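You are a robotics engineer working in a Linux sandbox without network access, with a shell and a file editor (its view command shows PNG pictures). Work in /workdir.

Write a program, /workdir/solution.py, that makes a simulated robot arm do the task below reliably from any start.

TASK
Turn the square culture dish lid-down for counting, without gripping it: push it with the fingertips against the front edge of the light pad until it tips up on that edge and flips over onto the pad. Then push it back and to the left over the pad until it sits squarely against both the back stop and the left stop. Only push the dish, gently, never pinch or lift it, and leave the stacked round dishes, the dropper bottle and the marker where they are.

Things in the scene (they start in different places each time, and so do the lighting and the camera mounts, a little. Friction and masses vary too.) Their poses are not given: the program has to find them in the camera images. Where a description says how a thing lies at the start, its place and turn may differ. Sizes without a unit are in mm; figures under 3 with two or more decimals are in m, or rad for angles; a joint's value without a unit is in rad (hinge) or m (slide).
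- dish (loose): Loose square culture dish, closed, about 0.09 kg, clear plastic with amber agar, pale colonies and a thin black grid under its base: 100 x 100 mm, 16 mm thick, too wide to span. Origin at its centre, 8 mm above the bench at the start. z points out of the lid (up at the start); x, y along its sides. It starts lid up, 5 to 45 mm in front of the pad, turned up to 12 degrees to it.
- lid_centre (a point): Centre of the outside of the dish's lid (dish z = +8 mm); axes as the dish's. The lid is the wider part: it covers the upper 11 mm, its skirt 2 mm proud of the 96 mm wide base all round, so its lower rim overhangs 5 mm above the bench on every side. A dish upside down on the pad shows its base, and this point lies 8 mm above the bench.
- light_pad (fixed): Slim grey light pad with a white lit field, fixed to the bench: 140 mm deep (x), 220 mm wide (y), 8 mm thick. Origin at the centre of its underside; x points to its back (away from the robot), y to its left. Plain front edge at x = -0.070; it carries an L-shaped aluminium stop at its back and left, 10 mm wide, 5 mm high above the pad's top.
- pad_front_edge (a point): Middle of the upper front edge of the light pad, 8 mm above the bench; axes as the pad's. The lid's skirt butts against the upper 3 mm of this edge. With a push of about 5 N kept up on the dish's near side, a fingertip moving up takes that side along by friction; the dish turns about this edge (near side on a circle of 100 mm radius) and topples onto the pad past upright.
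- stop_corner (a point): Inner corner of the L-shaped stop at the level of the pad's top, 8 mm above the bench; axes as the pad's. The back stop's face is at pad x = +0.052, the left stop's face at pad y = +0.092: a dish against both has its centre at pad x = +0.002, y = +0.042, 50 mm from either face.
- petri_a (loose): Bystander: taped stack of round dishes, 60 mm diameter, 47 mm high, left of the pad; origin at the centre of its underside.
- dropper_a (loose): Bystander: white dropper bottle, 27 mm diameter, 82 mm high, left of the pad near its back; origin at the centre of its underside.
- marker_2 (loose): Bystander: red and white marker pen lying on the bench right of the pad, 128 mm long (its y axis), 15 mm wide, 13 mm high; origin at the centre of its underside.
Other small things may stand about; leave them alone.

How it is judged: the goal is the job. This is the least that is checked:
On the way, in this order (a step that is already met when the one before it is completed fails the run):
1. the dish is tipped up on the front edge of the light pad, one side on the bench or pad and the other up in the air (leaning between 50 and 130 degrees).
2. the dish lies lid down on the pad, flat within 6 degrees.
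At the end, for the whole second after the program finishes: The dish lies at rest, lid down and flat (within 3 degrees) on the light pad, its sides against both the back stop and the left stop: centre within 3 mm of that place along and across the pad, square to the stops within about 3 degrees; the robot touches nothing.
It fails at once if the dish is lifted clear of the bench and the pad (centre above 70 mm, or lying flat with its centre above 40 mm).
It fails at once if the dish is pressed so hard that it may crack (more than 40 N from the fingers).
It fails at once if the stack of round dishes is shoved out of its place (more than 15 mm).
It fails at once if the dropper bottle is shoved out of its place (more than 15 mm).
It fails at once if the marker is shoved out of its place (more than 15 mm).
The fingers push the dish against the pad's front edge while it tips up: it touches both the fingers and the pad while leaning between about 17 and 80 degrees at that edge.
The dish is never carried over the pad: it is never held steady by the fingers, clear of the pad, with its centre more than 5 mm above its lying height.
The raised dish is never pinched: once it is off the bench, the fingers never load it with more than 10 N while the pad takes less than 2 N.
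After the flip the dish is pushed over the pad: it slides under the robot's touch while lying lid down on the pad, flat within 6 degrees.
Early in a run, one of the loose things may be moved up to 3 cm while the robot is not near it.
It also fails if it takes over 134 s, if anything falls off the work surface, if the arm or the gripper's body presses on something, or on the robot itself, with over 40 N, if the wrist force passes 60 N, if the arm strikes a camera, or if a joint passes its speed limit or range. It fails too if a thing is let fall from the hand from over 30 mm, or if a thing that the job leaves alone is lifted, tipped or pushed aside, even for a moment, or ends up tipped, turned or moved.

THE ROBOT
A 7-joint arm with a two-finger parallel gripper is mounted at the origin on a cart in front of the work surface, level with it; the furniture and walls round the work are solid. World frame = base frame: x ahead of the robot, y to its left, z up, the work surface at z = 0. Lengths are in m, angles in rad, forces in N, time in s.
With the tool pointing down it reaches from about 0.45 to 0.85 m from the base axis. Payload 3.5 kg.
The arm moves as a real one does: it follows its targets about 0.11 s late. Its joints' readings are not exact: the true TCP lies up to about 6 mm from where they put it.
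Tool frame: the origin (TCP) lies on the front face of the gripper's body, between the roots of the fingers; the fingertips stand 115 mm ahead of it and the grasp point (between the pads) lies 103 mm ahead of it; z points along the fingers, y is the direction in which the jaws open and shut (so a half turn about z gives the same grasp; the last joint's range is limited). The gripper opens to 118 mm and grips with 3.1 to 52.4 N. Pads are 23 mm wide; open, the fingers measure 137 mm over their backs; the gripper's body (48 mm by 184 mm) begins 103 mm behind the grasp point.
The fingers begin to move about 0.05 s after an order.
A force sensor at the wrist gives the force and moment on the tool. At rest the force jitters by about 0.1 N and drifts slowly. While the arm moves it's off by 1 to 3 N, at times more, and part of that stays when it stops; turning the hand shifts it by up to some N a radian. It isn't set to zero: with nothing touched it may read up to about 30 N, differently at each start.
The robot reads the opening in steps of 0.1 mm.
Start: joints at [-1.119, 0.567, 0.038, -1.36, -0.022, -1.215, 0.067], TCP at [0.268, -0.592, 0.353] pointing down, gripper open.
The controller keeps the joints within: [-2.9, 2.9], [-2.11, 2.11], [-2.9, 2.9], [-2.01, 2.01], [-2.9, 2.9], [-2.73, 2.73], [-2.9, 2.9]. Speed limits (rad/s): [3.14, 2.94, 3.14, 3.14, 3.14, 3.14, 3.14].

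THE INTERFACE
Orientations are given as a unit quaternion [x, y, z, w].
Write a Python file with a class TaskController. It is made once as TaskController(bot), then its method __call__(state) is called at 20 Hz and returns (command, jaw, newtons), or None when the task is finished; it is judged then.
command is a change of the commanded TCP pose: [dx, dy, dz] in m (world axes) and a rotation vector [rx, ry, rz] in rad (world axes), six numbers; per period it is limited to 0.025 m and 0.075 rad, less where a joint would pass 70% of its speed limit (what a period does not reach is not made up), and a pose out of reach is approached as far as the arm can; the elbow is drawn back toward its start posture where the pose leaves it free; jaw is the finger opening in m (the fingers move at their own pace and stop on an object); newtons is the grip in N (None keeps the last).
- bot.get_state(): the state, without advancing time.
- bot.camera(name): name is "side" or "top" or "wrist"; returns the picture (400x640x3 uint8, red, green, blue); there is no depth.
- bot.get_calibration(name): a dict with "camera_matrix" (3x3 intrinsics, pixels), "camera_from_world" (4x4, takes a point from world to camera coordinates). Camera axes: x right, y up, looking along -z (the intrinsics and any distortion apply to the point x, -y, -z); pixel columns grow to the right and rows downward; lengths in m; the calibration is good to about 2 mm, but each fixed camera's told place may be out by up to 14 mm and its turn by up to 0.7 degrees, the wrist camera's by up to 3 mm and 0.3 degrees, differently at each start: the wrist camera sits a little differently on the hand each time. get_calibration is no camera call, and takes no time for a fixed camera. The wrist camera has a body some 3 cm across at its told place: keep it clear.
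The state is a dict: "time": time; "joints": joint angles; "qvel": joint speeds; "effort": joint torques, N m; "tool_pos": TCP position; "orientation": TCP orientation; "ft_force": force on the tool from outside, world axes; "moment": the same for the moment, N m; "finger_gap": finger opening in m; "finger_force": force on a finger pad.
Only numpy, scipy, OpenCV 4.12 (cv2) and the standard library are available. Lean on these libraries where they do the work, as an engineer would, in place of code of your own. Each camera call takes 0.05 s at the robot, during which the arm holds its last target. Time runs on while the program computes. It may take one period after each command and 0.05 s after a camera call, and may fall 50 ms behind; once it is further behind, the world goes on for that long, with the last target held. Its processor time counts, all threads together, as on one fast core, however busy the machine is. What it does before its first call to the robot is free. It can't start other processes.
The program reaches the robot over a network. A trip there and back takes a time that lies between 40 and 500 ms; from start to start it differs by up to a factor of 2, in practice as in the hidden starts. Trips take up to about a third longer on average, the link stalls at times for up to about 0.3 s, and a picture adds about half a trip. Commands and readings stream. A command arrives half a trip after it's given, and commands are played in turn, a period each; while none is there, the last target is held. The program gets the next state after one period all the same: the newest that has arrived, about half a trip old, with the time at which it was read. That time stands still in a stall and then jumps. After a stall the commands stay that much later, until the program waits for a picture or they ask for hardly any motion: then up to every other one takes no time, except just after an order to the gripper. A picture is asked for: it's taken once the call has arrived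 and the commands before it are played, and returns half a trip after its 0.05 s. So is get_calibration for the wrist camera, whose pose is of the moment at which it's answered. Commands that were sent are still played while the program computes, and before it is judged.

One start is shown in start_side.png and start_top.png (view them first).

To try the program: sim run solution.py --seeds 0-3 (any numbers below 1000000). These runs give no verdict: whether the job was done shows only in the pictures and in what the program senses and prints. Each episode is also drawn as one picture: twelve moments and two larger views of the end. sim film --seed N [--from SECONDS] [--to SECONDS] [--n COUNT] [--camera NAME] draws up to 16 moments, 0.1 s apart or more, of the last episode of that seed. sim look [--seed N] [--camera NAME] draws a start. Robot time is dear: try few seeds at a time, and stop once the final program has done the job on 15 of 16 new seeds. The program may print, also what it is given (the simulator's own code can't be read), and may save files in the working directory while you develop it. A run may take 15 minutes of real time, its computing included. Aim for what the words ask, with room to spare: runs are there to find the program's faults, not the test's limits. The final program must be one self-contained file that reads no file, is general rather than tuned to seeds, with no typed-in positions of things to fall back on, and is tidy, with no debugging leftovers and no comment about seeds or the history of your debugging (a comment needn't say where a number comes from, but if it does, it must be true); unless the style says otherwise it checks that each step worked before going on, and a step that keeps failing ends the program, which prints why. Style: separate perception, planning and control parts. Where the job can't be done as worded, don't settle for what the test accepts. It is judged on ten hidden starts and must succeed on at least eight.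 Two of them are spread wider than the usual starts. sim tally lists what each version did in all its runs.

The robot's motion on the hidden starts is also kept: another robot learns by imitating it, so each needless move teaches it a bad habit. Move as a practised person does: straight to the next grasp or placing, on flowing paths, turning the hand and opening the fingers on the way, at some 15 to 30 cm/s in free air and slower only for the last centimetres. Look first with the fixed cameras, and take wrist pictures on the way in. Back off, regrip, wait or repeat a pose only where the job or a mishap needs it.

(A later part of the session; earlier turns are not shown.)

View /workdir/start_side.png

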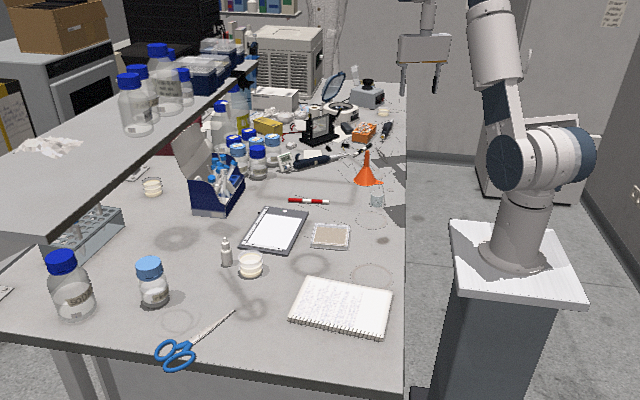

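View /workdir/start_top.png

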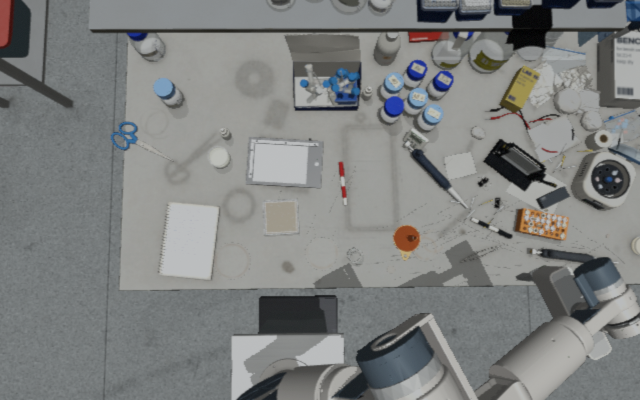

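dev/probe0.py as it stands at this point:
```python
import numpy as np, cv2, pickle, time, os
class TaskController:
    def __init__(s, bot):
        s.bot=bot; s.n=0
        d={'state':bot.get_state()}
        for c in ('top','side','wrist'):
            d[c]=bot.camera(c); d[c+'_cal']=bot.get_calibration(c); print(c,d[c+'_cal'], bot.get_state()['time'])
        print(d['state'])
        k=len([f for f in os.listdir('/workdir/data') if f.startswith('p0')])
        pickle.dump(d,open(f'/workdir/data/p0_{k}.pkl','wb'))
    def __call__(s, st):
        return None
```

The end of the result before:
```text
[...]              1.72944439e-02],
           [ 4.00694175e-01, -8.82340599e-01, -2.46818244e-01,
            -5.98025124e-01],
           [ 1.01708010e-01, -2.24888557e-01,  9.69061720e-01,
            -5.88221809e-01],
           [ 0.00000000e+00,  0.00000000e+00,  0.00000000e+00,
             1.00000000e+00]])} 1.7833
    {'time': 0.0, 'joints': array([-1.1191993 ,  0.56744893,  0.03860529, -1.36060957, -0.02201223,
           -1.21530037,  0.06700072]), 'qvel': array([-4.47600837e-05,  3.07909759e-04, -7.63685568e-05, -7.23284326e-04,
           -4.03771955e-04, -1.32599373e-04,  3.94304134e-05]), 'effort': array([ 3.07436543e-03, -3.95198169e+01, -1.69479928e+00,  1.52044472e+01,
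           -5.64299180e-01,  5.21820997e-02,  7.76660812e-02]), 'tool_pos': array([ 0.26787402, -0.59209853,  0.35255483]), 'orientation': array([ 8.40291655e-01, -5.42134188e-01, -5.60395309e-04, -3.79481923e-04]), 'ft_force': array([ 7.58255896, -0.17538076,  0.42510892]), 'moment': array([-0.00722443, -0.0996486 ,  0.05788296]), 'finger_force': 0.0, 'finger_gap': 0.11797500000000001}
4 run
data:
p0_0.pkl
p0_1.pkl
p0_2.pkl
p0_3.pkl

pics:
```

```bash
cd /workdir; ls -la . pics; cat > dev/v0.py <<'E'
import numpy as np, cv2, pickle
from scipy.spatial.transform import Rotation as R
rows=[]
for k in range(4):
    d=pickle.load(open(f'data/p0_{k}.pkl','rb'))
    a=cv2.resize(d['top'][110:260,190:390],None,fx=4,fy=4,interpolation=cv2.INTER_CUBIC)
    b=cv2.resize(d['side'][160:310,195:395],None,fx=4,fy=4,interpolation=cv2.INTER_CUBIC)
    rows.append(np.hstack([a,b]))
    for c in ('top','side','wrist'):
        T=np.linalg.inv(d[c+'_cal']['camera_from_world']); print(c,T[:3,3])
    st=d['state']; Rt=R.from_quat(st['orientation']).as_matrix()
    print(Rt.round(3)); print(Rt.T@(T[:3,3]-st['tool_pos'])); print((Rt.T@T[:3,:3]).round(4))
cv2.imwrite('a.png',np.vstack(rows[:2])[...,::-1]);cv2.imwrite('b.png',np.vstack(rows[2:])[...,::-1])
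cv2.imwrite('c.png',cv2.resize(d['wrist'],None,fx=2,fy=2)[...,::-1])
E
python3 dev/v0.py
```

View /workdir/a.png

View /workdir/b.png

View /workdir/c.png

```text
.:
total 812
drwxr-xr-x  5 agent agent   4096 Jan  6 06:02 .
drwxr-xr-x 23 root  root    4096 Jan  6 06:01 ..
drwxr-xr-x  2 agent agent   4096 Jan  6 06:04 data
drwxr-xr-x  2 agent agent   4096 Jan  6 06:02 dev
drwxr-xr-x  2 agent agent   4096 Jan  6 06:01 pics
-rw-r--r--  1 agent agent 480245 Jan  1  1970 start_side.png
-rw-r--r--  1 agent agent 327620 Jan  1  1970 start_top.png

pics:
total 8
drwxr-xr-x 2 agent agent 4096 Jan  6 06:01 .
drwxr-xr-x 5 agent agent 4096 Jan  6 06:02 ..
top [ 0.42170593 -0.06875288  1.35540987]
side [0.34501187 1.0345188  0.7097065 ]
wrist [ 0.31519941 -0.65279651  0.42242634]
[[ 0.412 -0.911 -0.001]
 [-0.911 -0.412  0.001]
 [-0.001 -0.    -1.   ]]
[ 0.0747143  -0.01810227 -0.06997156]
[[ 1.300e-03  9.694e-01  2.455e-01]
 [ 1.000e+00 -1.400e-03  0.000e+00]
 [ 3.000e-04  2.455e-01 -9.694e-01]]
top [ 0.41919244 -0.0877021   1.37561036]
side [0.34444724 1.03966997 0.72846614]
wrist [ 0.31519949 -0.65279666  0.42242613]
[[ 0.412 -0.911 -0.001]
 [-0.911 -0.412  0.001]
 [-0.001 -0.    -1.   ]]
[ 0.07471423 -0.01810184 -0.06997193]
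[[ 1.300e-03  9.694e-01  2.455e-01]
 [ 1.000e+00 -1.400e-03 -0.000e+00]
 [ 3.000e-04  2.455e-01 -9.694e-01]]
top [ 0.41158795 -0.0764236   1.34457416]
side [0.36281736 1.0386788  0.73387047]
wrist [ 0.31519879 -0.65279671  0.4224259 ]
[[ 0.412 -0.911 -0.001]
 [-0.911 -0.412  0.001]
 [-0.001 -0.    -1.   ]]
[ 0.0747141  -0.01810139 -0.06997219]
[[ 1.300e-03  9.694e-01  2.455e-01]
 [ 1.000e+00 -1.400e-03  0.000e+00]
 [ 3.000e-04  2.455e-01 -9.694e-01]]
top [ 0.40487301 -0.08777401  1.38238113]
side [0.37010964 1.03855453 0.73037249]
wrist [ 0.31519947 -0.65279746  0.42242482]
[[ 0.412 -0.911 -0.001]
 [-0.911 -0.412  0.001]
 [-0.001 -0.    -1.   ]]
[ 0.07471451 -0.01810024 -0.06997055]
[[ 1.300e-03  9.694e-01  2.455e-01]
 [ 1.000e+00 -1.400e-03  0.000e+00]
 [ 3.000e-04  2.455e-01 -9.694e-01]]
```

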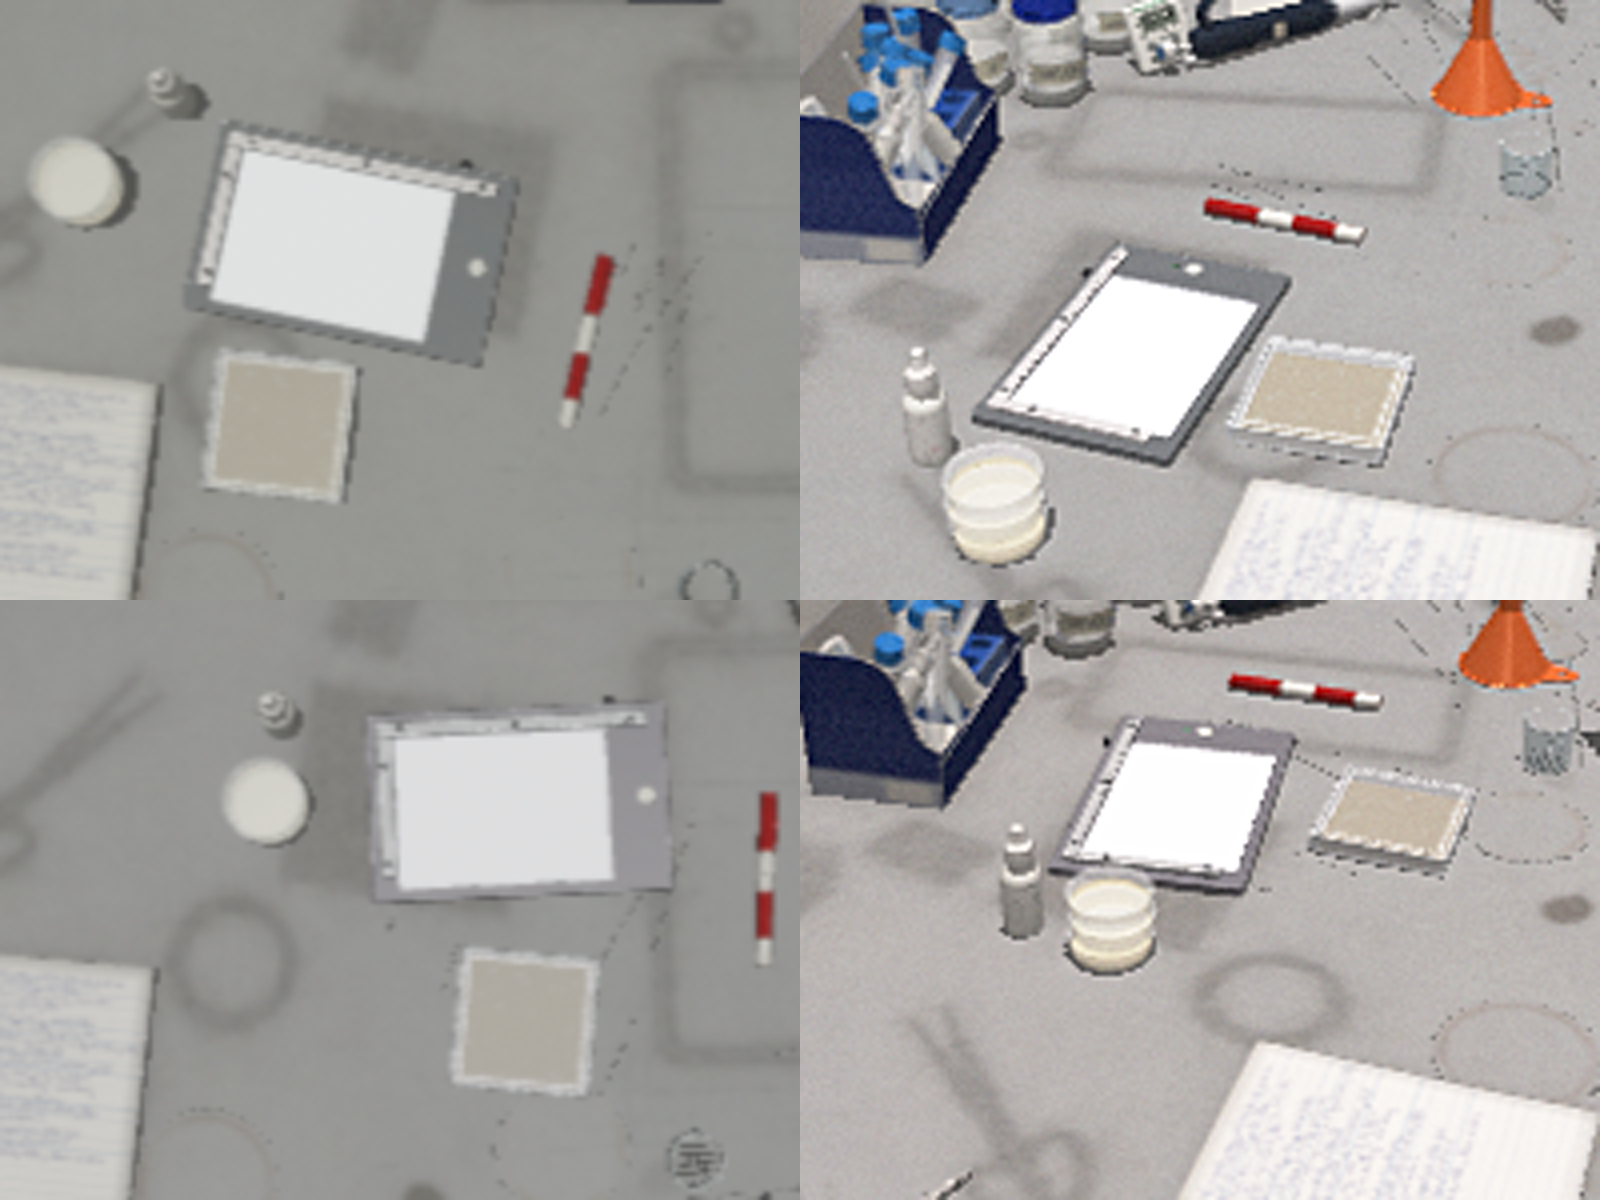

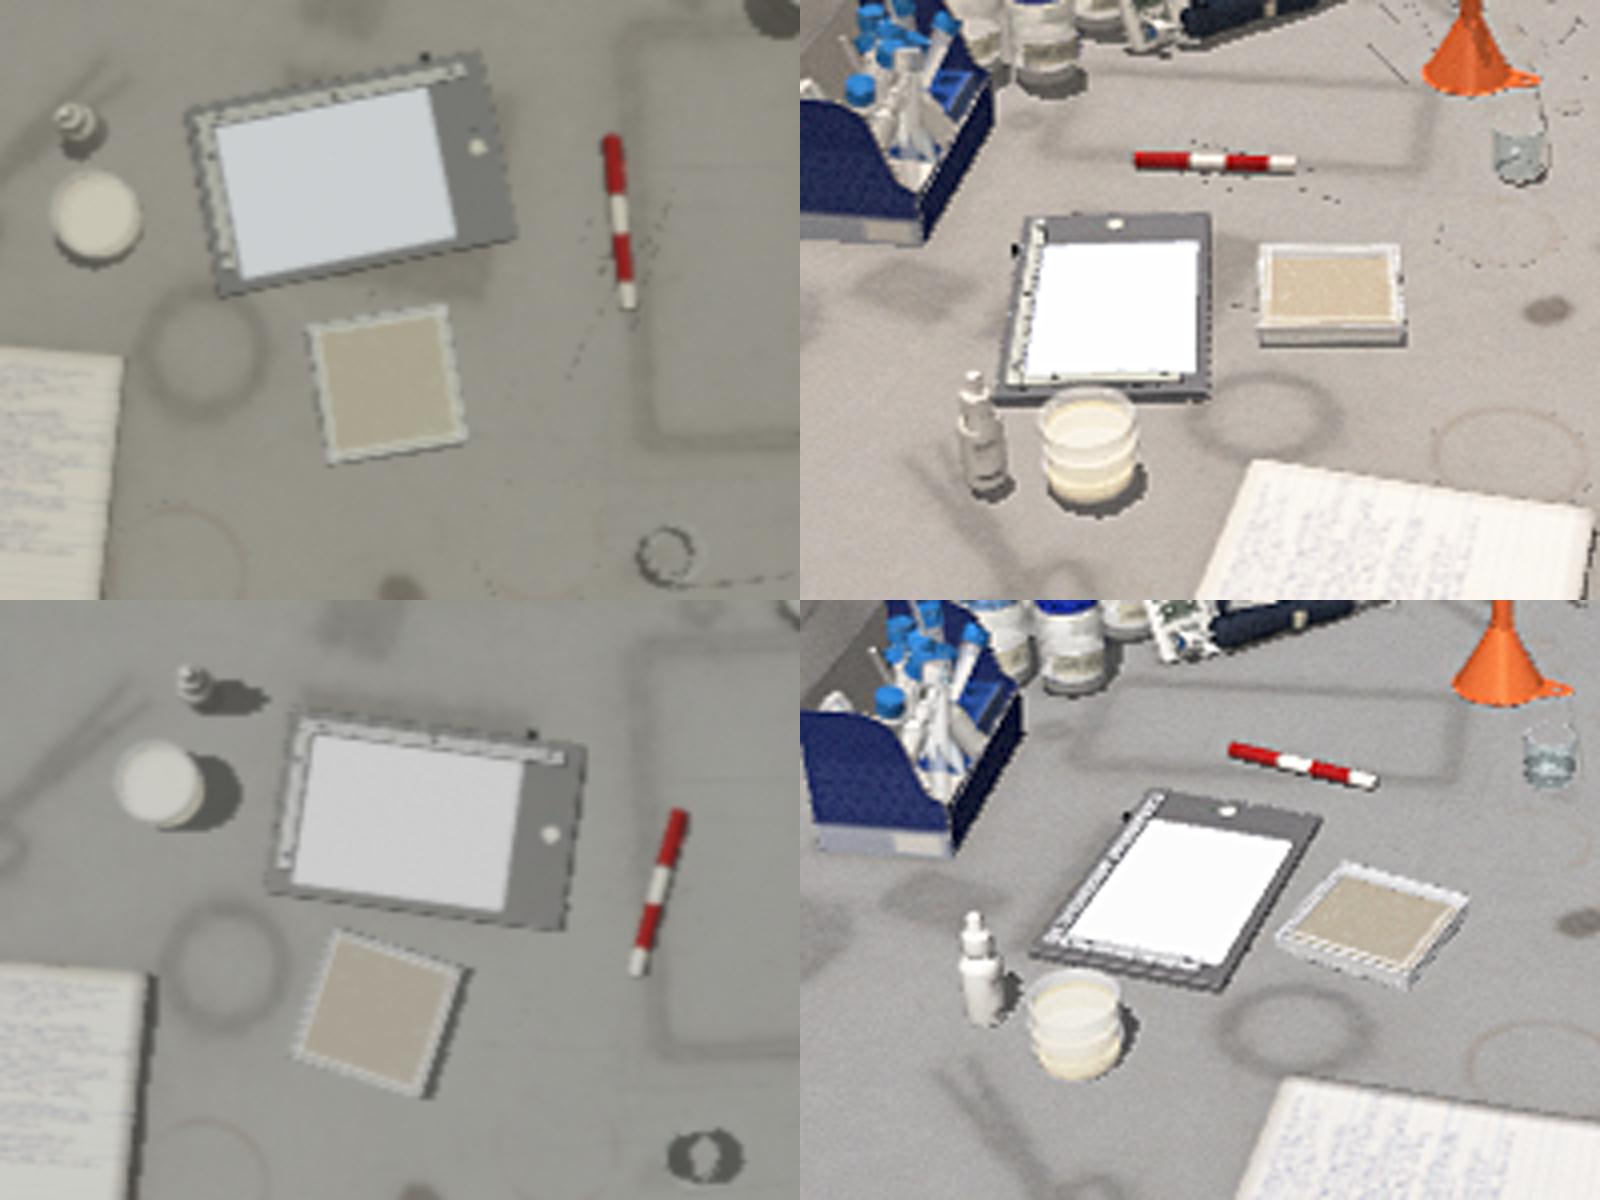

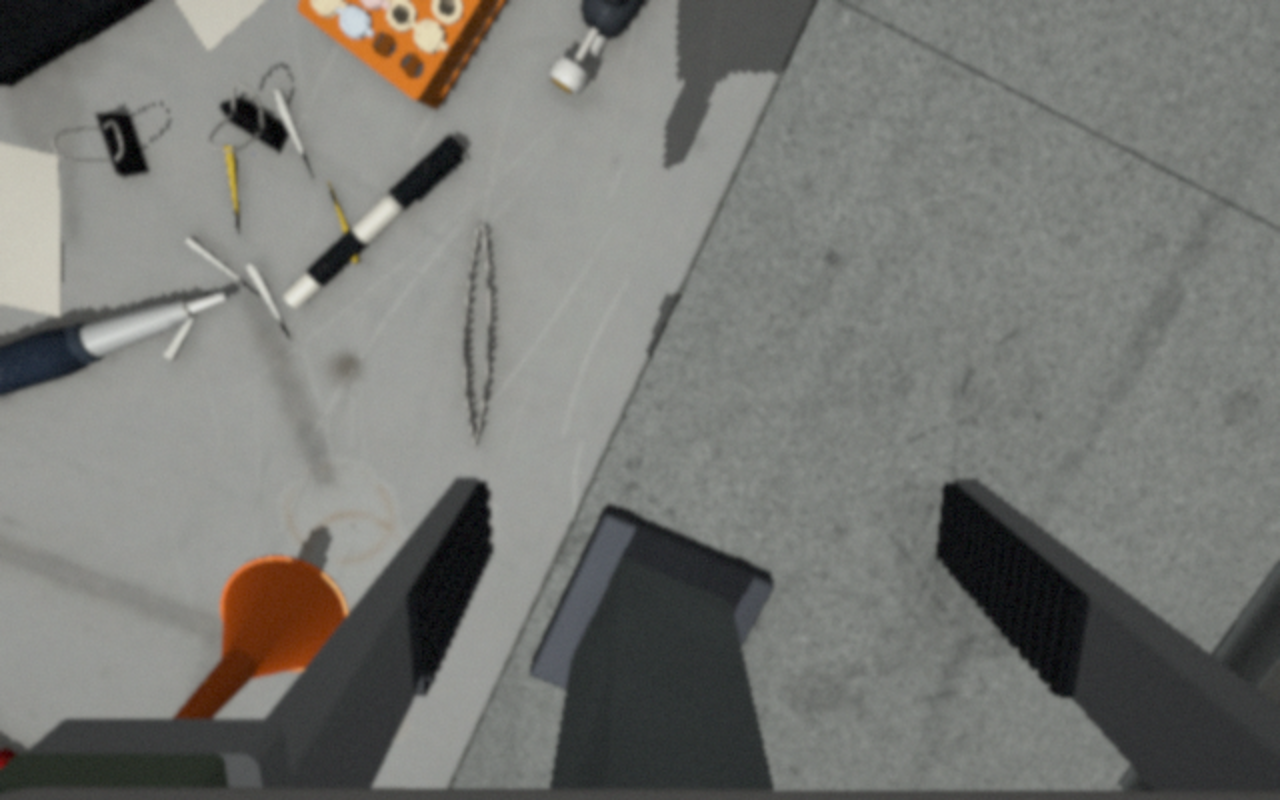

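```bash
cd /workdir; cat > dev/v1.py <<'E'
import numpy as np, cv2, pickle
def back(cal,uv,z):
    K=cal['camera_matrix'];T=np.linalg.inv(cal['camera_from_world'])
    uv=np.atleast_2d(uv); d=np.c_[(uv[:,0]-K[0,2])/K[0,0],-(uv[:,1]-K[1,2])/K[1,1],-np.ones(len(uv))]@T[:3,:3].T
    return T[:3,3]+d*((z-T[2,3])/d[:,2])[:,None]
pts={0:[(245,150),(455,190),(425,342),(210,298),(222,120),(518,178),(482,365),(186,305),(280,425)],
1:[(395,140),(605,130),(614,278),(400,290),(365,115),(665,102),(672,288),(373,303),(525,422)],
2:[(215,128),(428,87),(457,235),(242,280),(183,110),(478,50),(518,238),(220,298),(387,385)],
3:[(320,135),(523,165),(503,312),(291,280),(293,105),(587,145),(565,332),(266,290),(382,415)]}
for k in range(4):
    d=pickle.load(open(f'data/p0_{k}.pkl','rb'))
    uv=(np.array(pts[k])+.5)/4-.5+[190,110]
    print(back(d['top_cal'],uv,0.008)[:,:2].round(3).tolist())
E
python3 dev/v1.py; time sim look --seed 5 --camera top; sim tally; ls pics
```

```text
[[0.697, 0.137], [0.667, -0.016], [0.555, 0.005], [0.588, 0.161], [0.719, 0.154], [0.675, -0.062], [0.539, -0.036], [0.583, 0.179], [0.496, 0.11]]
[[0.683, 0.008], [0.689, -0.147], [0.578, -0.152], [0.571, 0.005], [0.702, 0.03], [0.709, -0.192], [0.57, -0.195], [0.562, 0.025], [0.473, -0.086]]
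[[0.671, 0.146], [0.698, -0.008], [0.59, -0.027], [0.56, 0.128], [0.685, 0.17], [0.725, -0.044], [0.587, -0.071], [0.548, 0.144], [0.483, 0.025]]
[[0.702, 0.071], [0.675, -0.08], [0.565, -0.062], [0.594, 0.095], [0.726, 0.091], [0.688, -0.128], [0.549, -0.107], [0.587, 0.113], [0.492, 0.029]]
picture: /workdir/pics/look_1.png
version 1, dev/probe0.py: 4 runs, on seeds 0-3; peak wrist force 0 N, highest fall 0 mm, largest shift of a thing to be left alone 0 mm
The program as it stands hasn't run.
look_1.png

real	1m53.786s
user	0m0.048s
sys	0m0.018s
```

```bash
cd /workdir; cat > dev/per0.py <<'E'
import numpy as np, cv2
def ortho(img,cal,z,x0,y0,w,h,res):
    # columns along +x, rows along +y
    K=cal['camera_matrix'];P=K@np.diag([1,-1,-1])@cal['camera_from_world'][:3]
    H=P@np.array([[res,0,x0],[0,res,y0],[0,0,z],[0,0,1]])
    return cv2.warpPerspective(img,H,(int(w/res),int(h/res)),flags=cv2.INTER_LINEAR|cv2.WARP_INVERSE_MAP)
def rects(score,levels,res,size):
    out=[]
    for t in levels:
        m=cv2.morphologyEx((score>t).astype(np.uint8),cv2.MORPH_OPEN,np.ones((5,5),np.uint8))
        for c in cv2.findContours(m,cv2.RETR_EXTERNAL,cv2.CHAIN_APPROX_SIMPLE)[0]:
            a=cv2.contourArea(c)
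            if a*res*res<.6*size[0]*size[1]: continue
            (cx,cy),(w,h),ang=cv2.minAreaRect(c)
            if ang>45: ang-=90;w,h=h,w
            e=abs(w*res/size[0]-1)+abs(h*res/size[1]-1)+1-a/(w*h)
            out.append((e,cx*res,cy*res,np.radians(ang),w*res,h*res,t))
    return sorted(out)
def coarse(img,cal):
    res=.002
    o=ortho(img,cal,.008,.3,-.4,.6,.8,res).astype(np.float32)
    r=rects(o.min(2),range(140,250,8),res,(.112,.155))[0]
    o=cv2.GaussianBlur(ortho(img,cal,.01,.3,-.4,.6,.8,res).astype(np.float32),(0,0),1)
    ch=(o[...,0]-o[...,2])/(o[...,0]+o[...,2]+1); ch-=np.median(ch)
    d=rects(ch,np.arange(.015,.09,.01),res,(.087,.087))[0]
    return np.array(r[1:4])+[.3,-.4,0],np.array(d[1:4])+[.3,-.4,0],r,d
if __name__=='__main__':
    import pickle
    for k in range(4):
        d=pickle.load(open(f'data/p0_{k}.pkl','rb'))
        f,di,r,dd=coarse(d['top'],d['top_cal']); print(f,di,np.round(r,3),np.round(dd,3))
E
python3 dev/per0.py
cat dev/per0.py | sed '/^if __name__/,$d' > dev/probe1.py; cat >> dev/probe1.py <<'E'
import pickle,os
from scipy.spatial.transform import Rotation as R
def ori(yaw,tilt=0): return R.from_euler('z',yaw)*R.from_euler('y',-tilt)*R.from_euler('x',np.pi)
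class TaskController:
    def __init__(s,bot):
        s.bot=bot; st=bot.get_state(); s.st=st; s.r=R.from_quat(st['orientation']); s.p=st['tool_pos'].copy(); s.jaw=.118
        s.log=[];s.pics=[]; s.g=s.run(); s.tag=''
    def pic(s,c):
        im=s.bot.camera(c); cal=s.bot.get_calibration(c); s.pics.append((c,im,cal,s.bot.get_state(),s.tag)); return im,cal
    def tip(s): return s.p+s.r.apply([0,0,.115])
    def move(s,tip,r,T):
        p0=s.tip(); r0=s.r; dr=(r*r0.inv()).as_rotvec(); n=int(T*20)
        for i in range(1,n+1):
            u=i/n; u=u*u*(3-2*u); rr=R.from_rotvec(dr*u)*r0
            yield p0+(np.array(tip)-p0)*u-rr.apply([0,0,.115]),rr
    def wait(s,T):
        for i in range(int(T*20)): yield s.p,s.r
    def run(s):
        f,d,_,_=coarse(*s.pic('top')); s.pic('wrist'); print(f,d)
        yaw=f[2]; ex=np.array([np.cos(yaw),np.sin(yaw),0]); c=np.array([d[0],d[1],0]); z=np.array([0,0,1.])
        s.tag='a'
        yield from s.move(c+.03*ex+.16*z,ori(yaw),3.5); yield from s.wait(.6); s.pic('wrist')
        s.jaw=.05
        yield from s.move(c+.0*ex+.09*z,ori(yaw),1); yield from s.wait(.6); s.pic('wrist'); s.pic('side')
        s.tag='b'
        yield from s.move(c-.085*ex+.05*z,ori(yaw,-.25),1.5); yield from s.wait(1); s.pic('wrist'); s.pic('side')
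        s.tag='c'
        yield from s.move(c-.085*ex+.05*z,ori(yaw,0),1.5); yield from s.wait(1); s.pic('wrist')
        s.tag='d'
        yield from s.move(c+.13*ex+.05*z,ori(yaw,0),1.5); yield from s.wait(1); s.pic('wrist')
        s.tag='e'
        t=s.st['tool_pos']; yield from s.move([t[0],t[1],s.tip()[2]-(t[2]-.115-.02)],s.r,1); yield from s.wait(1); f0=s.st['ft_force'].copy()
        s.tag='f'
        for i in range(500):
            yield s.p-z*.0001,s.r
            if s.st['ft_force'][2]-f0[2]>5: break
        s.tag='g'
        yield from s.wait(1); s.pic('wrist')
        yield from s.move(s.tip()+.004*z,s.r,2); yield from s.wait(1)
    def __call__(s,st):
        s.st=st
        s.log.append(dict(st,cp=s.p.copy(),cq=s.r.as_quat(),tag=s.tag))
        try: p,r=next(s.g)
        except StopIteration:
            k=len([f for f in os.listdir('/workdir/data') if f.startswith('p1')])
            pickle.dump((s.log,s.pics),open(f'/workdir/data/p1_{k}.pkl','wb')); return None
        c=np.r_[p-s.p,(r*s.r.inv()).as_rotvec()]; s.p,s.r=p,r
        return c,s.jaw,20
E
time sim run dev/probe1.py --seeds 0-1
```

```text
[ 0.62701993  0.07252536 -0.20304513] [ 0.49464513  0.10904266 -0.11942893] [ 4.50e-02  3.27e-01  4.73e-01 -2.03e-01  1.12e-01  1.55e-01  1.96e+02] [ 0.108  0.195  0.509 -0.119  0.089  0.089  0.015]
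[ 0.63079355 -0.07080688  0.03332099] [ 0.4738055  -0.08534793 -0.10487701] [4.80e-02 3.31e-01 3.29e-01 3.30e-02 1.11e-01 1.56e-01 1.96e+02] [ 0.099  0.174  0.315 -0.105  0.085  0.085  0.015]
[0.630384   0.06088797 0.17985349] [0.48431998 0.02475998 0.14189705] [5.00e-02 3.30e-01 4.61e-01 1.80e-01 1.12e-01 1.56e-01 1.72e+02] [0.136 0.184 0.425 0.142 0.083 0.084 0.015]
[ 0.63456757  0.0074054  -0.16514874] [ 0.49396834  0.03351132 -0.34302394] [ 5.00e-02  3.35e-01  4.07e-01 -1.65e-01  1.12e-01  1.56e-01  1.80e+02] [ 0.074  0.194  0.434 -0.343  0.086  0.086  0.015]
seed 0: ran (38.75 s, 0.16 s of it while the program computed)
  peaks (forces smoothed over 0.04 s; joint_speed as a share of its limit): {'wrist_N': 59.4, 'joint_speed': 0.23}
  printed:
    [ 0.62701993  0.07252536 -0.20304513] [ 0.49464513  0.10904266 -0.11942893]
seed 1: ran (34.38 s)
  peaks (forces smoothed over 0.04 s; joint_speed as a share of its limit): {'wrist_N': 16.53, 'joint_speed': 0.34}
  printed:
    [0.630384   0.06088797 0.17985349] [0.48431998 0.02475998 0.14189705]
seed 0 drawn, picture: /workdir/pics/film_6_0.png
seed 1 drawn, picture: /workdir/pics/film_6_1.png
2 run

real	4m52.291s
user	0m0.048s
sys	0m0.063s
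```

View /workdir/pics/film_6_0.png

```bash
cd /workdir; python3 -c "import matplotlib; print(matplotlib.__version__)"; ls data; cat > dev/v2.py <<'E'
import numpy as np, cv2, pickle
from scipy.spatial.transform import Rotation as R
np.set_printoptions(precision=4,suppress=True,linewidth=200)
for k in range(2):
    log,pics=pickle.load(open(f'data/p1_{k}.pkl','rb'))
    print('----',k)
    for i,l in enumerate(log):
        if i==len(log)-1 or log[i+1]['tag']!=l['tag'] or (i%10==0 and l['tag'] in 'efg') or i%25==0:
            print(l['tag'],round(l['time'],2),l['cp'],(l['tool_pos']-l['cp'])*1e3,(R.from_quat(l['orientation'])*R.from_quat(l['cq']).inv()).as_rotvec(),l['joints'].round(2),l['ft_force'].round(1))
    ims=[p[1] for p in pics if p[0]=='wrist'][1:7]
    cv2.imwrite(f'w{k}.png',np.vstack([np.hstack(ims[i:i+2]) for i in (0,2,4)])[...,::-1])
E
python3 dev/v2.py
```

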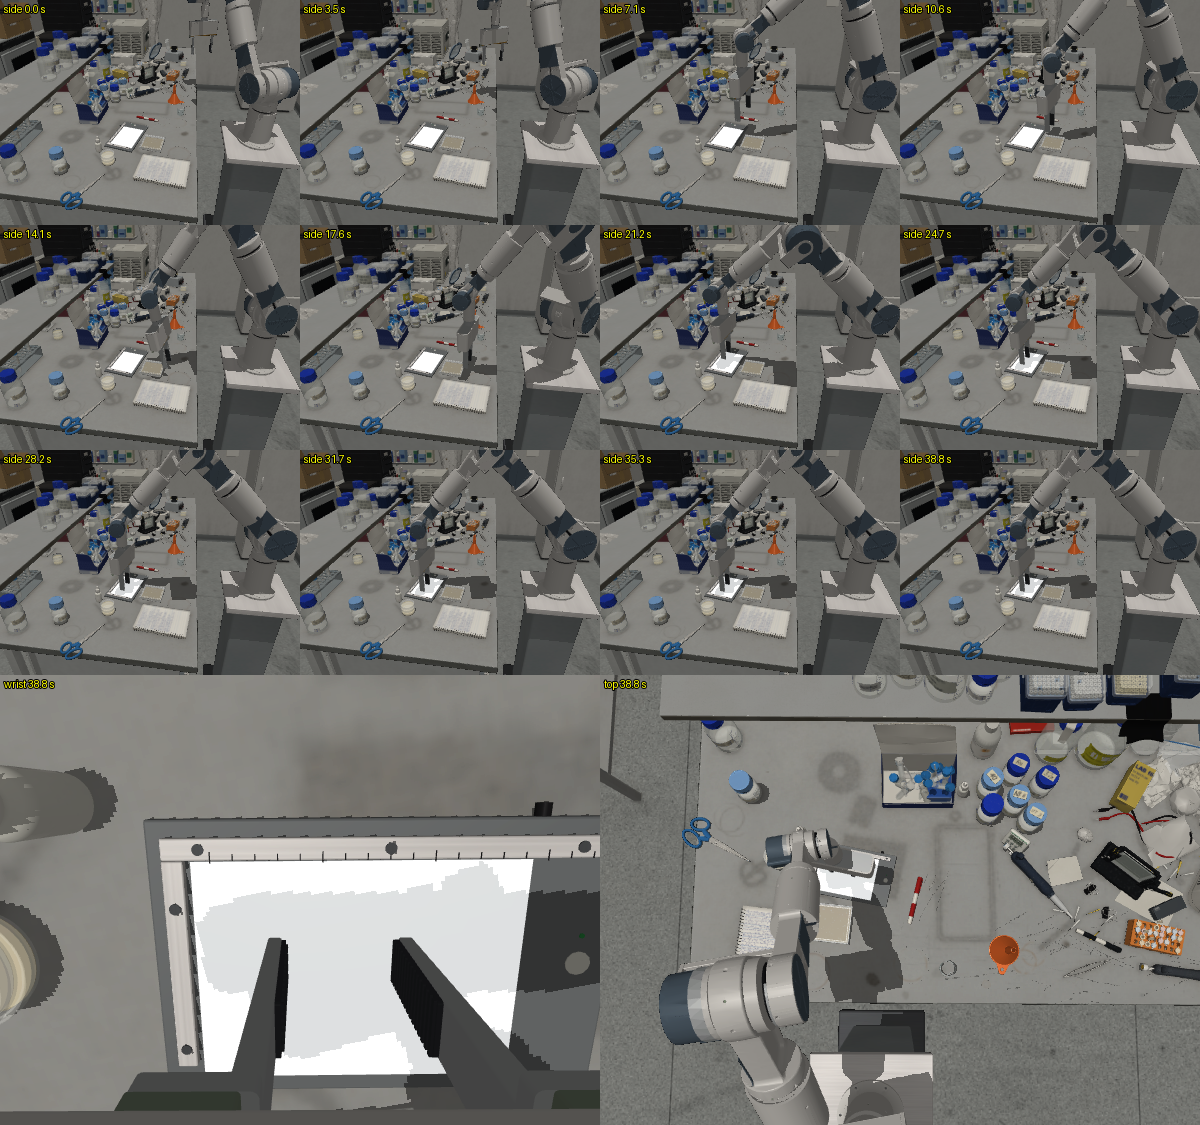

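```text
p0_0.pkl
p0_1.pkl
p0_2.pkl
p0_3.pkl
p1_0.pkl
p1_1.pkl
---- 0
 0.0 [ 0.2679 -0.5921  0.3526] [0. 0. 0.] [0. 0. 0.] [-1.12  0.57  0.04 -1.36 -0.02 -1.22  0.07] [  8.3  16.2 -27.2]
a 3.05 [ 0.3426 -0.3894  0.3299] [ -54.1868 -148.3893   17.3576] [-0.0021  0.0008 -0.1989] [-1.05  0.5   0.04 -1.49 -0.02 -1.15  0.06] [  7.6  15.2 -26.3]
a 4.33 [ 0.4733 -0.0348  0.2904] [ -64.8974 -174.1743   20.7892] [ 0.0014 -0.0027 -0.2409] [-0.48  0.27  0.09 -1.96 -0.03 -0.91  0.26] [  5.8  16.  -27.1]
a 5.58 [0.524 0.103 0.275] [ -9.5625 -23.2473   3.9047] [ 0.0008 -0.0038 -0.0318] [ 0.09  0.4   0.17 -1.86 -0.09 -0.88  0.53] [  4.9  15.7 -26.6]
a 8.19 [0.4955 0.1089 0.207 ] [21.6361 -4.196  50.5413] [-0.0001 -0.0025  0.0001] [ 0.2   0.45  0.09 -1.85 -0.05 -0.84  0.51] [  4.9  16.  -26.7]
a 8.88 [0.4946 0.109  0.205 ] [-0.065  -0.1131  0.7029] [-0.0007 -0.0003 -0.0008] [ 0.26  0.5   0.04 -1.94 -0.03 -0.7   0.51] [  4.9  15.4 -27.5]
b 11.48 [0.4778 0.1125 0.1925] [16.966  -3.5159 13.2579] [-0.0155 -0.0768  0.0001] [ 0.27  0.51  0.01 -1.93 -0.01 -0.7   0.49] [  5.   15.3 -27.3]
b 12.72 [0.4393 0.1204 0.1614] [ 6.2625 -1.468   5.8104] [-0.006  -0.0283 -0.0003] [ 0.25  0.57  0.04 -1.96  0.11 -0.81  0.41] [  4.6  15.  -26.8]
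b 13.43 [0.4393 0.1204 0.1614] [-0.735  -0.8069  0.4113] [ 0.0001  0.0006 -0.0012] [ 0.25  0.59  0.03 -1.96  0.13 -0.82  0.39] [  4.8  15.4 -26.2]
c 15.97 [0.4309 0.1222 0.1633] [ 8.384  -1.8132 -1.1053] [0.015  0.0732 0.    ] [ 0.26  0.59  0.02 -1.95  0.14 -0.82  0.38] [  5.1  15.4 -26.4]
c 17.22 [0.4114 0.1262 0.165 ] [3.9077 0.4181 3.3628] [0.0097 0.0219 0.0014] [ 0.71  0.65 -0.51 -2.    0.53 -0.65  0.05] [  5.1  15.3 -27.4]
c 17.89 [0.4114 0.1262 0.165 ] [-0.0716  0.6164  1.0157] [ 0.0005 -0.0017  0.0015] [ 0.78  0.68 -0.6  -2.    0.63 -0.64 -0.03] [  5.   15.6 -27.3]
d 19.81 [0.4756 0.113  0.165 ] [-64.0651  12.6636   0.878 ] [-0.0006 -0.0016 -0.0009] [ 0.78  0.68 -0.6  -2.    0.63 -0.64 -0.03] [  5.2  15.8 -27.3]
d 21.06 [0.622  0.0828 0.165 ] [-22.2818   1.315    0.4062] [-0.0029 -0.003  -0.0037] [ 0.47  0.84 -0.48 -1.56  0.47 -0.85  0.03] [  5.2  14.6 -27.3]
d 21.73 [0.622  0.0828 0.165 ] [1.1486 0.5869 1.3286] [ 0.     -0.0017  0.0013] [ 0.4   0.83 -0.37 -1.51  0.36 -0.86  0.1 ] [  5.1  15.5 -27.3]
e 23.31 [0.6222 0.083  0.1582] [-0.214  -0.3564  7.6542] [-0.0002 -0.0015 -0.0003] [ 0.36  0.81 -0.3  -1.53  0.29 -0.84  0.16] [  5.1  15.6 -27.2]
e 23.53 [0.6226 0.0832 0.147 ] [-0.6261 -0.5723 18.8928] [-0.0003 -0.0015 -0.0004] [ 0.36  0.81 -0.3  -1.53  0.29 -0.84  0.16] [  5.   15.9 -27.3]
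e 23.81 [0.623  0.0834 0.1369] [-0.9785 -0.1116 24.1368] [-0.0004 -0.0012  0.0007] [ 0.35  0.81 -0.28 -1.54  0.27 -0.83  0.17] [  5.4  15.5 -27.3]
e 24.31 [0.6231 0.0834 0.1337] [-0.1424 -0.2019  7.2139] [ 0.     -0.0022 -0.0001] [ 0.32  0.82 -0.23 -1.56  0.23 -0.78  0.2 ] [  5.2  15.1 -27.3]
e 24.79 [0.6231 0.0834 0.1337] [-0.2157 -0.0154  0.3092] [-0.0006 -0.0004  0.0002] [ 0.31  0.83 -0.2  -1.57  0.21 -0.77  0.22] [  4.6  15.2 -27.1]
e 25.0 [0.6231 0.0834 0.1337] [-0.6687 -0.3733 -2.0633] [-0.0017  0.003  -0.0001] [ 0.3   0.83 -0.19 -1.57  0.2  -0.77  0.23] [  4.8  15.2 -27.2]
f 25.31 [0.6231 0.0834 0.1331] [-0.141  -0.2086  0.6689] [-0.0007 -0.0003 -0.0001] [ 0.29  0.82 -0.17 -1.57  0.18 -0.76  0.24] [  5.1  15.3 -26.9]
f 25.81 [0.6231 0.0834 0.1321] [-0.0113 -0.1393  2.2514] [-0.0004 -0.0013 -0.0001] [ 0.27  0.81 -0.14 -1.58  0.15 -0.76  0.27] [  5.1  15.4 -27.1]
f 26.05 [0.6231 0.0834 0.1316] [-0.0201 -0.1393  2.272 ] [-0.0004 -0.0013 -0.0001] [ 0.27  0.81 -0.13 -1.58  0.14 -0.76  0.28] [  5.   15.3 -27. ]
f 26.29 [0.6231 0.0834 0.1311] [-0.0138 -0.1382  2.304 ] [-0.0004 -0.0013 -0.0001] [ 0.26  0.81 -0.12 -1.59  0.13 -0.75  0.28] [  5.1  15.4 -27.3]
f 26.77 [0.6231 0.0834 0.1301] [-0.0118 -0.1371  2.3587] [-0.0004 -0.0013 -0.0001] [ 0.25  0.8  -0.1  -1.59  0.11 -0.75  0.3 ] [  5.1  15.1 -27.3]
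f 27.31 [0.6231 0.0834 0.1291] [-0.0127 -0.1379  2.2758] [-0.0004 -0.0013 -0.0001] [ 0.24  0.8  -0.09 -1.6   0.09 -0.75  0.31] [  5.1  15.3 -27.3]
f 27.79 [0.6231 0.0834 0.1281] [-0.0124 -0.1368  2.3089] [-0.0004 -0.0013 -0.0001] [ 0.23  0.8  -0.08 -1.6   0.08 -0.74  0.32] [  5.1  15.5 -27.2]
f 28.31 [0.6231 0.0834 0.1271] [-0.0118 -0.1359  2.2766] [-0.0004 -0.0013 -0.0001] [ 0.22  0.8  -0.06 -1.61  0.07 -0.74  0.33] [  5.   15.3 -27.2]
f 28.42 [0.6231 0.0834 0.1266] [-0.0121 -0.1356  2.5589] [-0.0004 -0.0013 -0.0001] [ 0.22  0.8  -0.06 -1.61  0.06 -0.74  0.34] [  4.8  15.5 -26.9]
f 28.77 [0.6231 0.0834 0.1261] [-0.012  -0.1364  2.3597] [-0.0004 -0.0013 -0.0001] [ 0.22  0.8  -0.06 -1.61  0.06 -0.74  0.34] [  5.   15.3 -27.2]
f 29.31 [0.6231 0.0834 0.1251] [-0.0129 -0.1302  2.3435] [-0.0004 -0.0013 -0.0001] [ 0.21  0.8  -0.05 -1.61  0.05 -0.73  0.35] [  5.   15.4 -27. ]
f 29.81 [0.6231 0.0834 0.1241] [-0.0054 -0.1359  2.374 ] [-0.0003 -0.0014 -0.0001] [ 0.21  0.8  -0.04 -1.61  0.04 -0.73  0.35] [  5.1  15.7 -27. ]
f 30.15 [0.6231 0.0834 0.1231] [ 0.0206 -0.1287  2.7936] [-0.0003 -0.0015 -0.0001] [ 0.21  0.8  -0.04 -1.61  0.04 -0.73  0.36] [  4.9  15.3 -27. ]
f 30.8 [0.6231 0.0834 0.1221] [ 0.1099 -0.1113  2.8577] [-0.0002 -0.0021 -0.0001] [ 0.2   0.8  -0.03 -1.62  0.03 -0.73  0.36] [  5.1  15.4 -27.3]
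f 31.06 [0.6231 0.0834 0.1216] [ 0.1595 -0.1003  3.0376] [-0.0001 -0.0024 -0.0001] [ 0.2   0.8  -0.03 -1.62  0.03 -0.73  0.36] [  5.1  15.4 -27. ]
f 31.25 [0.6231 0.0834 0.1211] [ 0.2002 -0.0926  3.3176] [-0.0001 -0.0027 -0.0001] [ 0.2   0.8  -0.03 -1.62  0.03 -0.72  0.36] [  5.3  15.4 -27.3]
f 31.74 [0.6231 0.0834 0.1202] [ 0.3261 -0.0774  3.5555] [-0.     -0.0031 -0.0001] [ 0.2   0.8  -0.02 -1.62  0.02 -0.72  0.37] [  3.6  16.2 -16.6]
g 31.81 [0.6231 0.0834 0.1202] [ 0.3349 -0.0671  3.5374] [-0.0001 -0.003  -0.0001] [ 0.2   0.8  -0.02 -1.62  0.02 -0.72  0.37] [  2.3  16.3 -13.3]
g 32.31 [0.6231 0.0834 0.1202] [ 0.4068 -0.0362  3.4537] [-0.0004 -0.0026 -0.0001] [ 0.2   0.8  -0.02 -1.62  0.02 -0.72  0.37] [-4.5 16.3  3.5]
g 34.01 [0.6231 0.0834 0.1202] [0.511  0.0032 3.3637] [-0.0008 -0.0017 -0.0001] [ 0.2   0.8  -0.02 -1.62  0.02 -0.72  0.37] [-11.8  16.9  24.7]
g 34.47 [0.6231 0.0834 0.1209] [0.5101 0.0032 2.6291] [-0.0008 -0.0017 -0.0001] [ 0.2   0.8  -0.02 -1.62  0.02 -0.72  0.37] [-11.8  17.   24.7]
g 34.76 [0.6231 0.0834 0.1216] [0.5102 0.0032 1.9608] [-0.0009 -0.0017 -0.0002] [ 0.2   0.8  -0.02 -1.62  0.02 -0.72  0.37] [-11.9  17.6  24.9]
g 35.02 [0.6231 0.0834 0.1223] [0.5455 0.0022 1.204 ] [-0.0008 -0.0013 -0.0002] [ 0.19  0.8  -0.02 -1.62  0.02 -0.72  0.38] [-11.3  17.1  28.3]
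g 35.52 [0.6231 0.0834 0.1237] [ 0.5871  0.0222 -0.1084] [-0.001  -0.0009 -0.0001] [ 0.19  0.8  -0.01 -1.62  0.01 -0.73  0.38] [-9.5 17.1 23. ]
g 36.02 [0.6231 0.0834 0.1242] [ 0.5905  0.01   -0.5568] [-0.0008 -0.0009 -0.    ] [ 0.19  0.8  -0.01 -1.62  0.01 -0.73  0.38] [-4.  16.2  6.8]
g 36.52 [0.6231 0.0834 0.1242] [ 0.5953  0.0013 -0.5395] [-0.0008 -0.0008 -0.    ] [ 0.19  0.8  -0.01 -1.62  0.01 -0.73  0.38] [-3.2 16.3  2.8]
g 36.97 [0.6231 0.0834 0.1242] [ 0.6132  0.0055 -0.5401] [-0.0008 -0.0008 -0.    ] [ 0.19  0.8  -0.01 -1.62  0.01 -0.73  0.38] [-5.  16.1  3.5]
---- 1
 0.0 [ 0.2679 -0.5921  0.3526] [0. 0. 0.] [0. 0. 0.] [-1.12  0.57  0.04 -1.36 -0.02 -1.22  0.07] [  2.5 -15.2  -7. ]
a 2.42 [ 0.3396 -0.4107  0.3299] [-39.2269 -98.7383  13.4288] [-0.0002 -0.0022 -0.213 ] [-1.02  0.47  0.05 -1.56 -0.02 -1.12  0.01] [  2.6 -15.8  -6.9]
a 3.68 [ 0.4651 -0.0932  0.2904] [ -43.3581 -109.16     15.0898] [ 0.0009 -0.0026 -0.2326] [-0.5   0.28  0.15 -1.96 -0.05 -0.9  -0.01] [  2.8 -13.6  -8.6]
a 4.93 [0.5138 0.0301 0.275 ] [-1.8726 -3.442   1.3724] [ 0.003  -0.0049 -0.0092] [-0.04  0.38  0.21 -1.9  -0.1  -0.87  0.04] [  3.1 -11.8  -7. ]
a 7.05 [0.4851 0.0249 0.207 ] [16.5962  2.8653 38.9567] [ 0.0003 -0.0017  0.    ] [ 0.05  0.43  0.09 -1.93 -0.05 -0.79 -0.01] [  4.  -12.2  -7.2]
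a 7.75 [0.4843 0.0248 0.205 ] [-0.3661  0.0931  0.6068] [ 0.0002 -0.0008  0.0005] [ 0.13  0.48 -0.01 -1.99  0.01 -0.67 -0.07] [  3.3 -12.6  -6.7]
b 9.68 [0.4674 0.0217 0.1925] [16.8231  2.8471 13.0924] [ 0.0137 -0.0764 -0.0002] [ 0.14  0.49 -0.03 -1.98  0.02 -0.67 -0.08] [  3.9 -12.1  -6.9]
b 10.91 [0.4287 0.0146 0.1614] [2.4552 0.3236 2.6305] [ 0.0019 -0.0118 -0.    ] [ 0.21  0.59 -0.13 -1.99  0.07 -0.8  -0.14] [  3.9 -11.9  -7.3]
b 11.65 [0.4287 0.0146 0.1614] [ 0.0228 -0.0816  0.7354] [ 0.0002 -0.0014  0.0001] [ 0.21  0.6  -0.13 -1.99  0.07 -0.8  -0.14] [  3.9 -12.1  -7.7]
c 13.56 [0.4203 0.0131 0.1633] [ 7.0566  1.2527 -0.6295] [-0.0119  0.0736 -0.0002] [ 0.22  0.6  -0.14 -2.    0.08 -0.8  -0.15] [  3.8 -12.3  -7.4]
c 14.82 [0.4007 0.0096 0.165 ] [ 0.6782 -0.7625  0.723 ] [-0.0051  0.0042 -0.0013] [ 0.71  0.9  -0.99 -2.01  1.04 -0.86 -1.07] [  3.4 -12.6  -6.9]
c 15.53 [0.4007 0.0096 0.165 ] [-0.3372  0.3231  0.1691] [-0.0003  0.      0.0011] [ 0.72  0.93 -1.03 -2.01  1.08 -0.89 -1.11] [  3.3 -12.3  -7.1]
d 16.96 [0.4652 0.0213 0.165 ] [-60.3298 -10.5317   2.0067] [ 0.0051 -0.0041 -0.0047] [ 0.72  0.93 -1.03 -2.    1.08 -0.9  -1.1 ] [  3.1 -12.7  -5.9]
d 18.19 [0.6122 0.048  0.165 ] [-6.9667 -4.2153  0.1605] [-0.0039  0.0015 -0.0059] [ 0.55  1.02 -0.83 -1.48  0.82 -1.02 -0.66] [  4.3 -12.3  -6.6]
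d 18.89 [0.6122 0.048  0.165 ] [0.4601 0.0372 1.0361] [ 0.0003 -0.002   0.0003] [ 0.48  0.93 -0.65 -1.49  0.65 -0.94 -0.55] [  3.3 -12.4  -7. ]
e 20.08 [0.6123 0.048  0.1583] [-0.0171 -0.271   7.7923] [ 0.0005 -0.0019 -0.0004] [ 0.44  0.89 -0.56 -1.51  0.56 -0.9  -0.48] [  3.4 -12.4  -7. ]
e 20.32 [0.6125 0.048  0.1472] [-0.5784  0.0056 16.2423] [-0.002   0.0006  0.0007] [ 0.44  0.89 -0.55 -1.52  0.54 -0.89 -0.47] [  3.4 -12.3  -7.1]
e 20.58 [0.6126 0.048  0.1372] [-0.3028 -0.0587 19.2346] [ 0.0001 -0.0013  0.0002] [ 0.41  0.88 -0.5  -1.53  0.5  -0.86 -0.44] [  3.  -12.9  -6.8]
e 21.08 [0.6127 0.0481 0.134 ] [-0.1215 -0.1887  2.3404] [ 0.0001 -0.0009 -0.0002] [ 0.37  0.87 -0.41 -1.56  0.44 -0.8  -0.4 ] [  3.1 -12.6  -7.2]
e 21.58 [0.6127 0.0481 0.134 ] [ 0.0157 -0.1187  0.8468] [ 0.0002 -0.0015 -0.    ] [ 0.34  0.85 -0.35 -1.57  0.37 -0.78 -0.35] [  3.5 -12.3  -7. ]
e 21.77 [0.6127 0.0481 0.134 ] [-0.0084 -0.1344  0.7694] [ 0.0002 -0.0014 -0.0001] [ 0.32  0.85 -0.33 -1.58  0.35 -0.78 -0.33] [  3.3 -12.3  -6.9]
f 22.07 [0.6127 0.0481 0.1334] [-0.0122 -0.1421  1.3513] [ 0.0002 -0.0014 -0.0001] [ 0.31  0.84 -0.3  -1.58  0.32 -0.77 -0.3 ] [  3.5 -12.2  -6.9]
f 22.58 [0.6127 0.0481 0.1324] [-0.0176 -0.143   1.6142] [ 0.0002 -0.0013 -0.0001] [ 0.28  0.82 -0.25 -1.6   0.27 -0.76 -0.27] [  3.5 -12.3  -6.8]
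f 22.83 [0.6127 0.0481 0.1319] [-0.0154 -0.1398  1.6235] [ 0.0002 -0.0013 -0.0001] [ 0.27  0.82 -0.23 -1.6   0.25 -0.75 -0.25] [  3.4 -12.3  -6.8]
f 23.08 [0.6127 0.0481 0.1314] [-0.014  -0.1399  1.6255] [ 0.0002 -0.0014 -0.0001] [ 0.26  0.81 -0.21 -1.61  0.23 -0.75 -0.23] [  3.5 -12.1  -6.9]
f 23.56 [0.6127 0.0481 0.1304] [-0.0133 -0.139   1.6771] [ 0.0002 -0.0014 -0.0001] [ 0.24  0.81 -0.18 -1.61  0.2  -0.74 -0.21] [  3.3 -12.2  -6.8]
f 24.07 [0.6127 0.0481 0.1294] [-0.0134 -0.138   1.6603] [ 0.0002 -0.0014 -0.0001] [ 0.23  0.8  -0.16 -1.62  0.17 -0.73 -0.19] [  3.5 -12.1  -6.9]
f 24.58 [0.6127 0.0481 0.1284] [-0.0131 -0.1375  1.6269] [ 0.0002 -0.0014 -0.0001] [ 0.21  0.79 -0.13 -1.63  0.14 -0.73 -0.17] [  3.5 -12.2  -7. ]
f 25.05 [0.6127 0.0481 0.1274] [-0.0134 -0.1375  1.6941] [ 0.0002 -0.0014 -0.0001] [ 0.2   0.79 -0.11 -1.63  0.12 -0.72 -0.15] [  3.3 -12.3  -6.9]
f 25.32 [0.6127 0.0481 0.1269] [-0.0115 -0.1381  1.6456] [ 0.0002 -0.0014 -0.0001] [ 0.2   0.79 -0.11 -1.64  0.11 -0.72 -0.14] [  3.7 -12.3  -6.8]
f 25.58 [0.6127 0.0481 0.1264] [-0.0126 -0.1374  1.6275] [ 0.0002 -0.0014 -0.0001] [ 0.19  0.79 -0.1  -1.64  0.11 -0.72 -0.14] [  3.4 -12.1  -6.9]
f 26.08 [0.6127 0.0481 0.1254] [-0.0129 -0.1366  1.6282] [ 0.0002 -0.0014 -0.0001] [ 0.18  0.79 -0.08 -1.64  0.09 -0.71 -0.13] [  3.6 -12.2  -6.8]
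f 26.57 [0.6127 0.0481 0.1244] [-0.0129 -0.1366  1.645 ] [ 0.0002 -0.0014 -0.0001] [ 0.18  0.79 -0.07 -1.65  0.08 -0.71 -0.12] [  3.4 -12.3  -7. ]
f 27.08 [0.6127 0.0481 0.1234] [-0.0133 -0.1365  1.6279] [ 0.0002 -0.0014 -0.0001] [ 0.17  0.79 -0.06 -1.65  0.07 -0.71 -0.11] [  3.4 -12.4  -6.9]
f 27.57 [0.6127 0.0481 0.1224] [-0.0129 -0.1367  1.6436] [ 0.0002 -0.0014 -0.0001] [ 0.17  0.79 -0.06 -1.65  0.06 -0.7  -0.1 ] [  3.5 -12.3  -7. ]
f 27.82 [0.6127 0.0481 0.1219] [ 0.0051 -0.1405  1.9337] [ 0.0002 -0.0013 -0.    ] [ 0.16  0.79 -0.05 -1.65  0.06 -0.7  -0.1 ] [  2.3 -12.1  -2.2]
f 27.88 [0.6127 0.0481 0.1218] [ 0.0064 -0.1419  2.0166] [ 0.0001 -0.0013  0.    ] [ 0.16  0.79 -0.05 -1.65  0.06 -0.7  -0.1 ] [  2.  -12.1  -1.1]
g 28.08 [0.6127 0.0481 0.1218] [ 0.0202 -0.1421  1.9825] [ 0.0001 -0.0012  0.0001] [ 0.16  0.78 -0.05 -1.65  0.05 -0.7  -0.09] [  1.2 -11.9   3. ]
g 28.58 [0.6127 0.0481 0.1218] [ 0.0302 -0.1421  1.955 ] [ 0.0001 -0.0011  0.0002] [ 0.16  0.78 -0.04 -1.66  0.05 -0.7  -0.09] [  0.5 -12.    6.3]
g 29.94 [0.6127 0.0481 0.1219] [ 0.0274 -0.1467  1.8435] [ 0.0001 -0.0011  0.0002] [ 0.15  0.78 -0.04 -1.66  0.04 -0.7  -0.08] [  0.3 -11.9   6.6]
g 30.44 [0.6127 0.0481 0.1229] [ 0.0195 -0.1372  0.8494] [ 0.     -0.0012  0.0004] [ 0.15  0.78 -0.04 -1.66  0.04 -0.7  -0.08] [  1.  -12.    4.2]
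g 30.94 [0.6127 0.0481 0.1244] [-0.0268 -0.1496 -0.5199] [ 0.0001 -0.0014 -0.0001] [ 0.15  0.78 -0.03 -1.66  0.04 -0.7  -0.08] [  3.  -12.1  -5.4]
g 31.19 [0.6127 0.0481 0.125 ] [ 0.1462 -0.1094 -0.7155] [ 0.0003 -0.0021 -0.0001] [ 0.15  0.78 -0.03 -1.66  0.03 -0.7  -0.08] [  3.5 -12.2  -7.1]
g 31.44 [0.6127 0.0481 0.1255] [ 0.5257 -0.0778 -0.2694] [ 0.0004 -0.0037 -0.0001] [ 0.15  0.78 -0.03 -1.66  0.03 -0.7  -0.08] [  3.4 -12.3  -6.7]
g 31.94 [0.6127 0.0481 0.1258] [ 0.4153 -0.0866  0.6692] [ 0.0003 -0.0028 -0.0001] [ 0.15  0.78 -0.03 -1.66  0.03 -0.7  -0.07] [  3.2 -12.3  -7.1]
g 32.44 [0.6127 0.0481 0.1258] [-0.0897 -0.1514  0.6529] [ 0.0002 -0.0015 -0.0001] [ 0.15  0.78 -0.03 -1.66  0.03 -0.7  -0.07] [  3.1 -12.4  -7. ]
g 32.73 [0.6127 0.0481 0.1258] [-0.1969 -0.1562  0.7344] [ 0.0001 -0.0006 -0.0001] [ 0.15  0.78 -0.02 -1.66  0.03 -0.71 -0.07] [  3.1 -12.5  -6.9]
Traceback (most recent call last):
  File "<string>", line 1, in <module>
    import matplotlib; print(matplotlib.__version__)
    ^^^^^^^^^^^^^^^^^
ModuleNotFoundError: No module named 'matplotlib'
```

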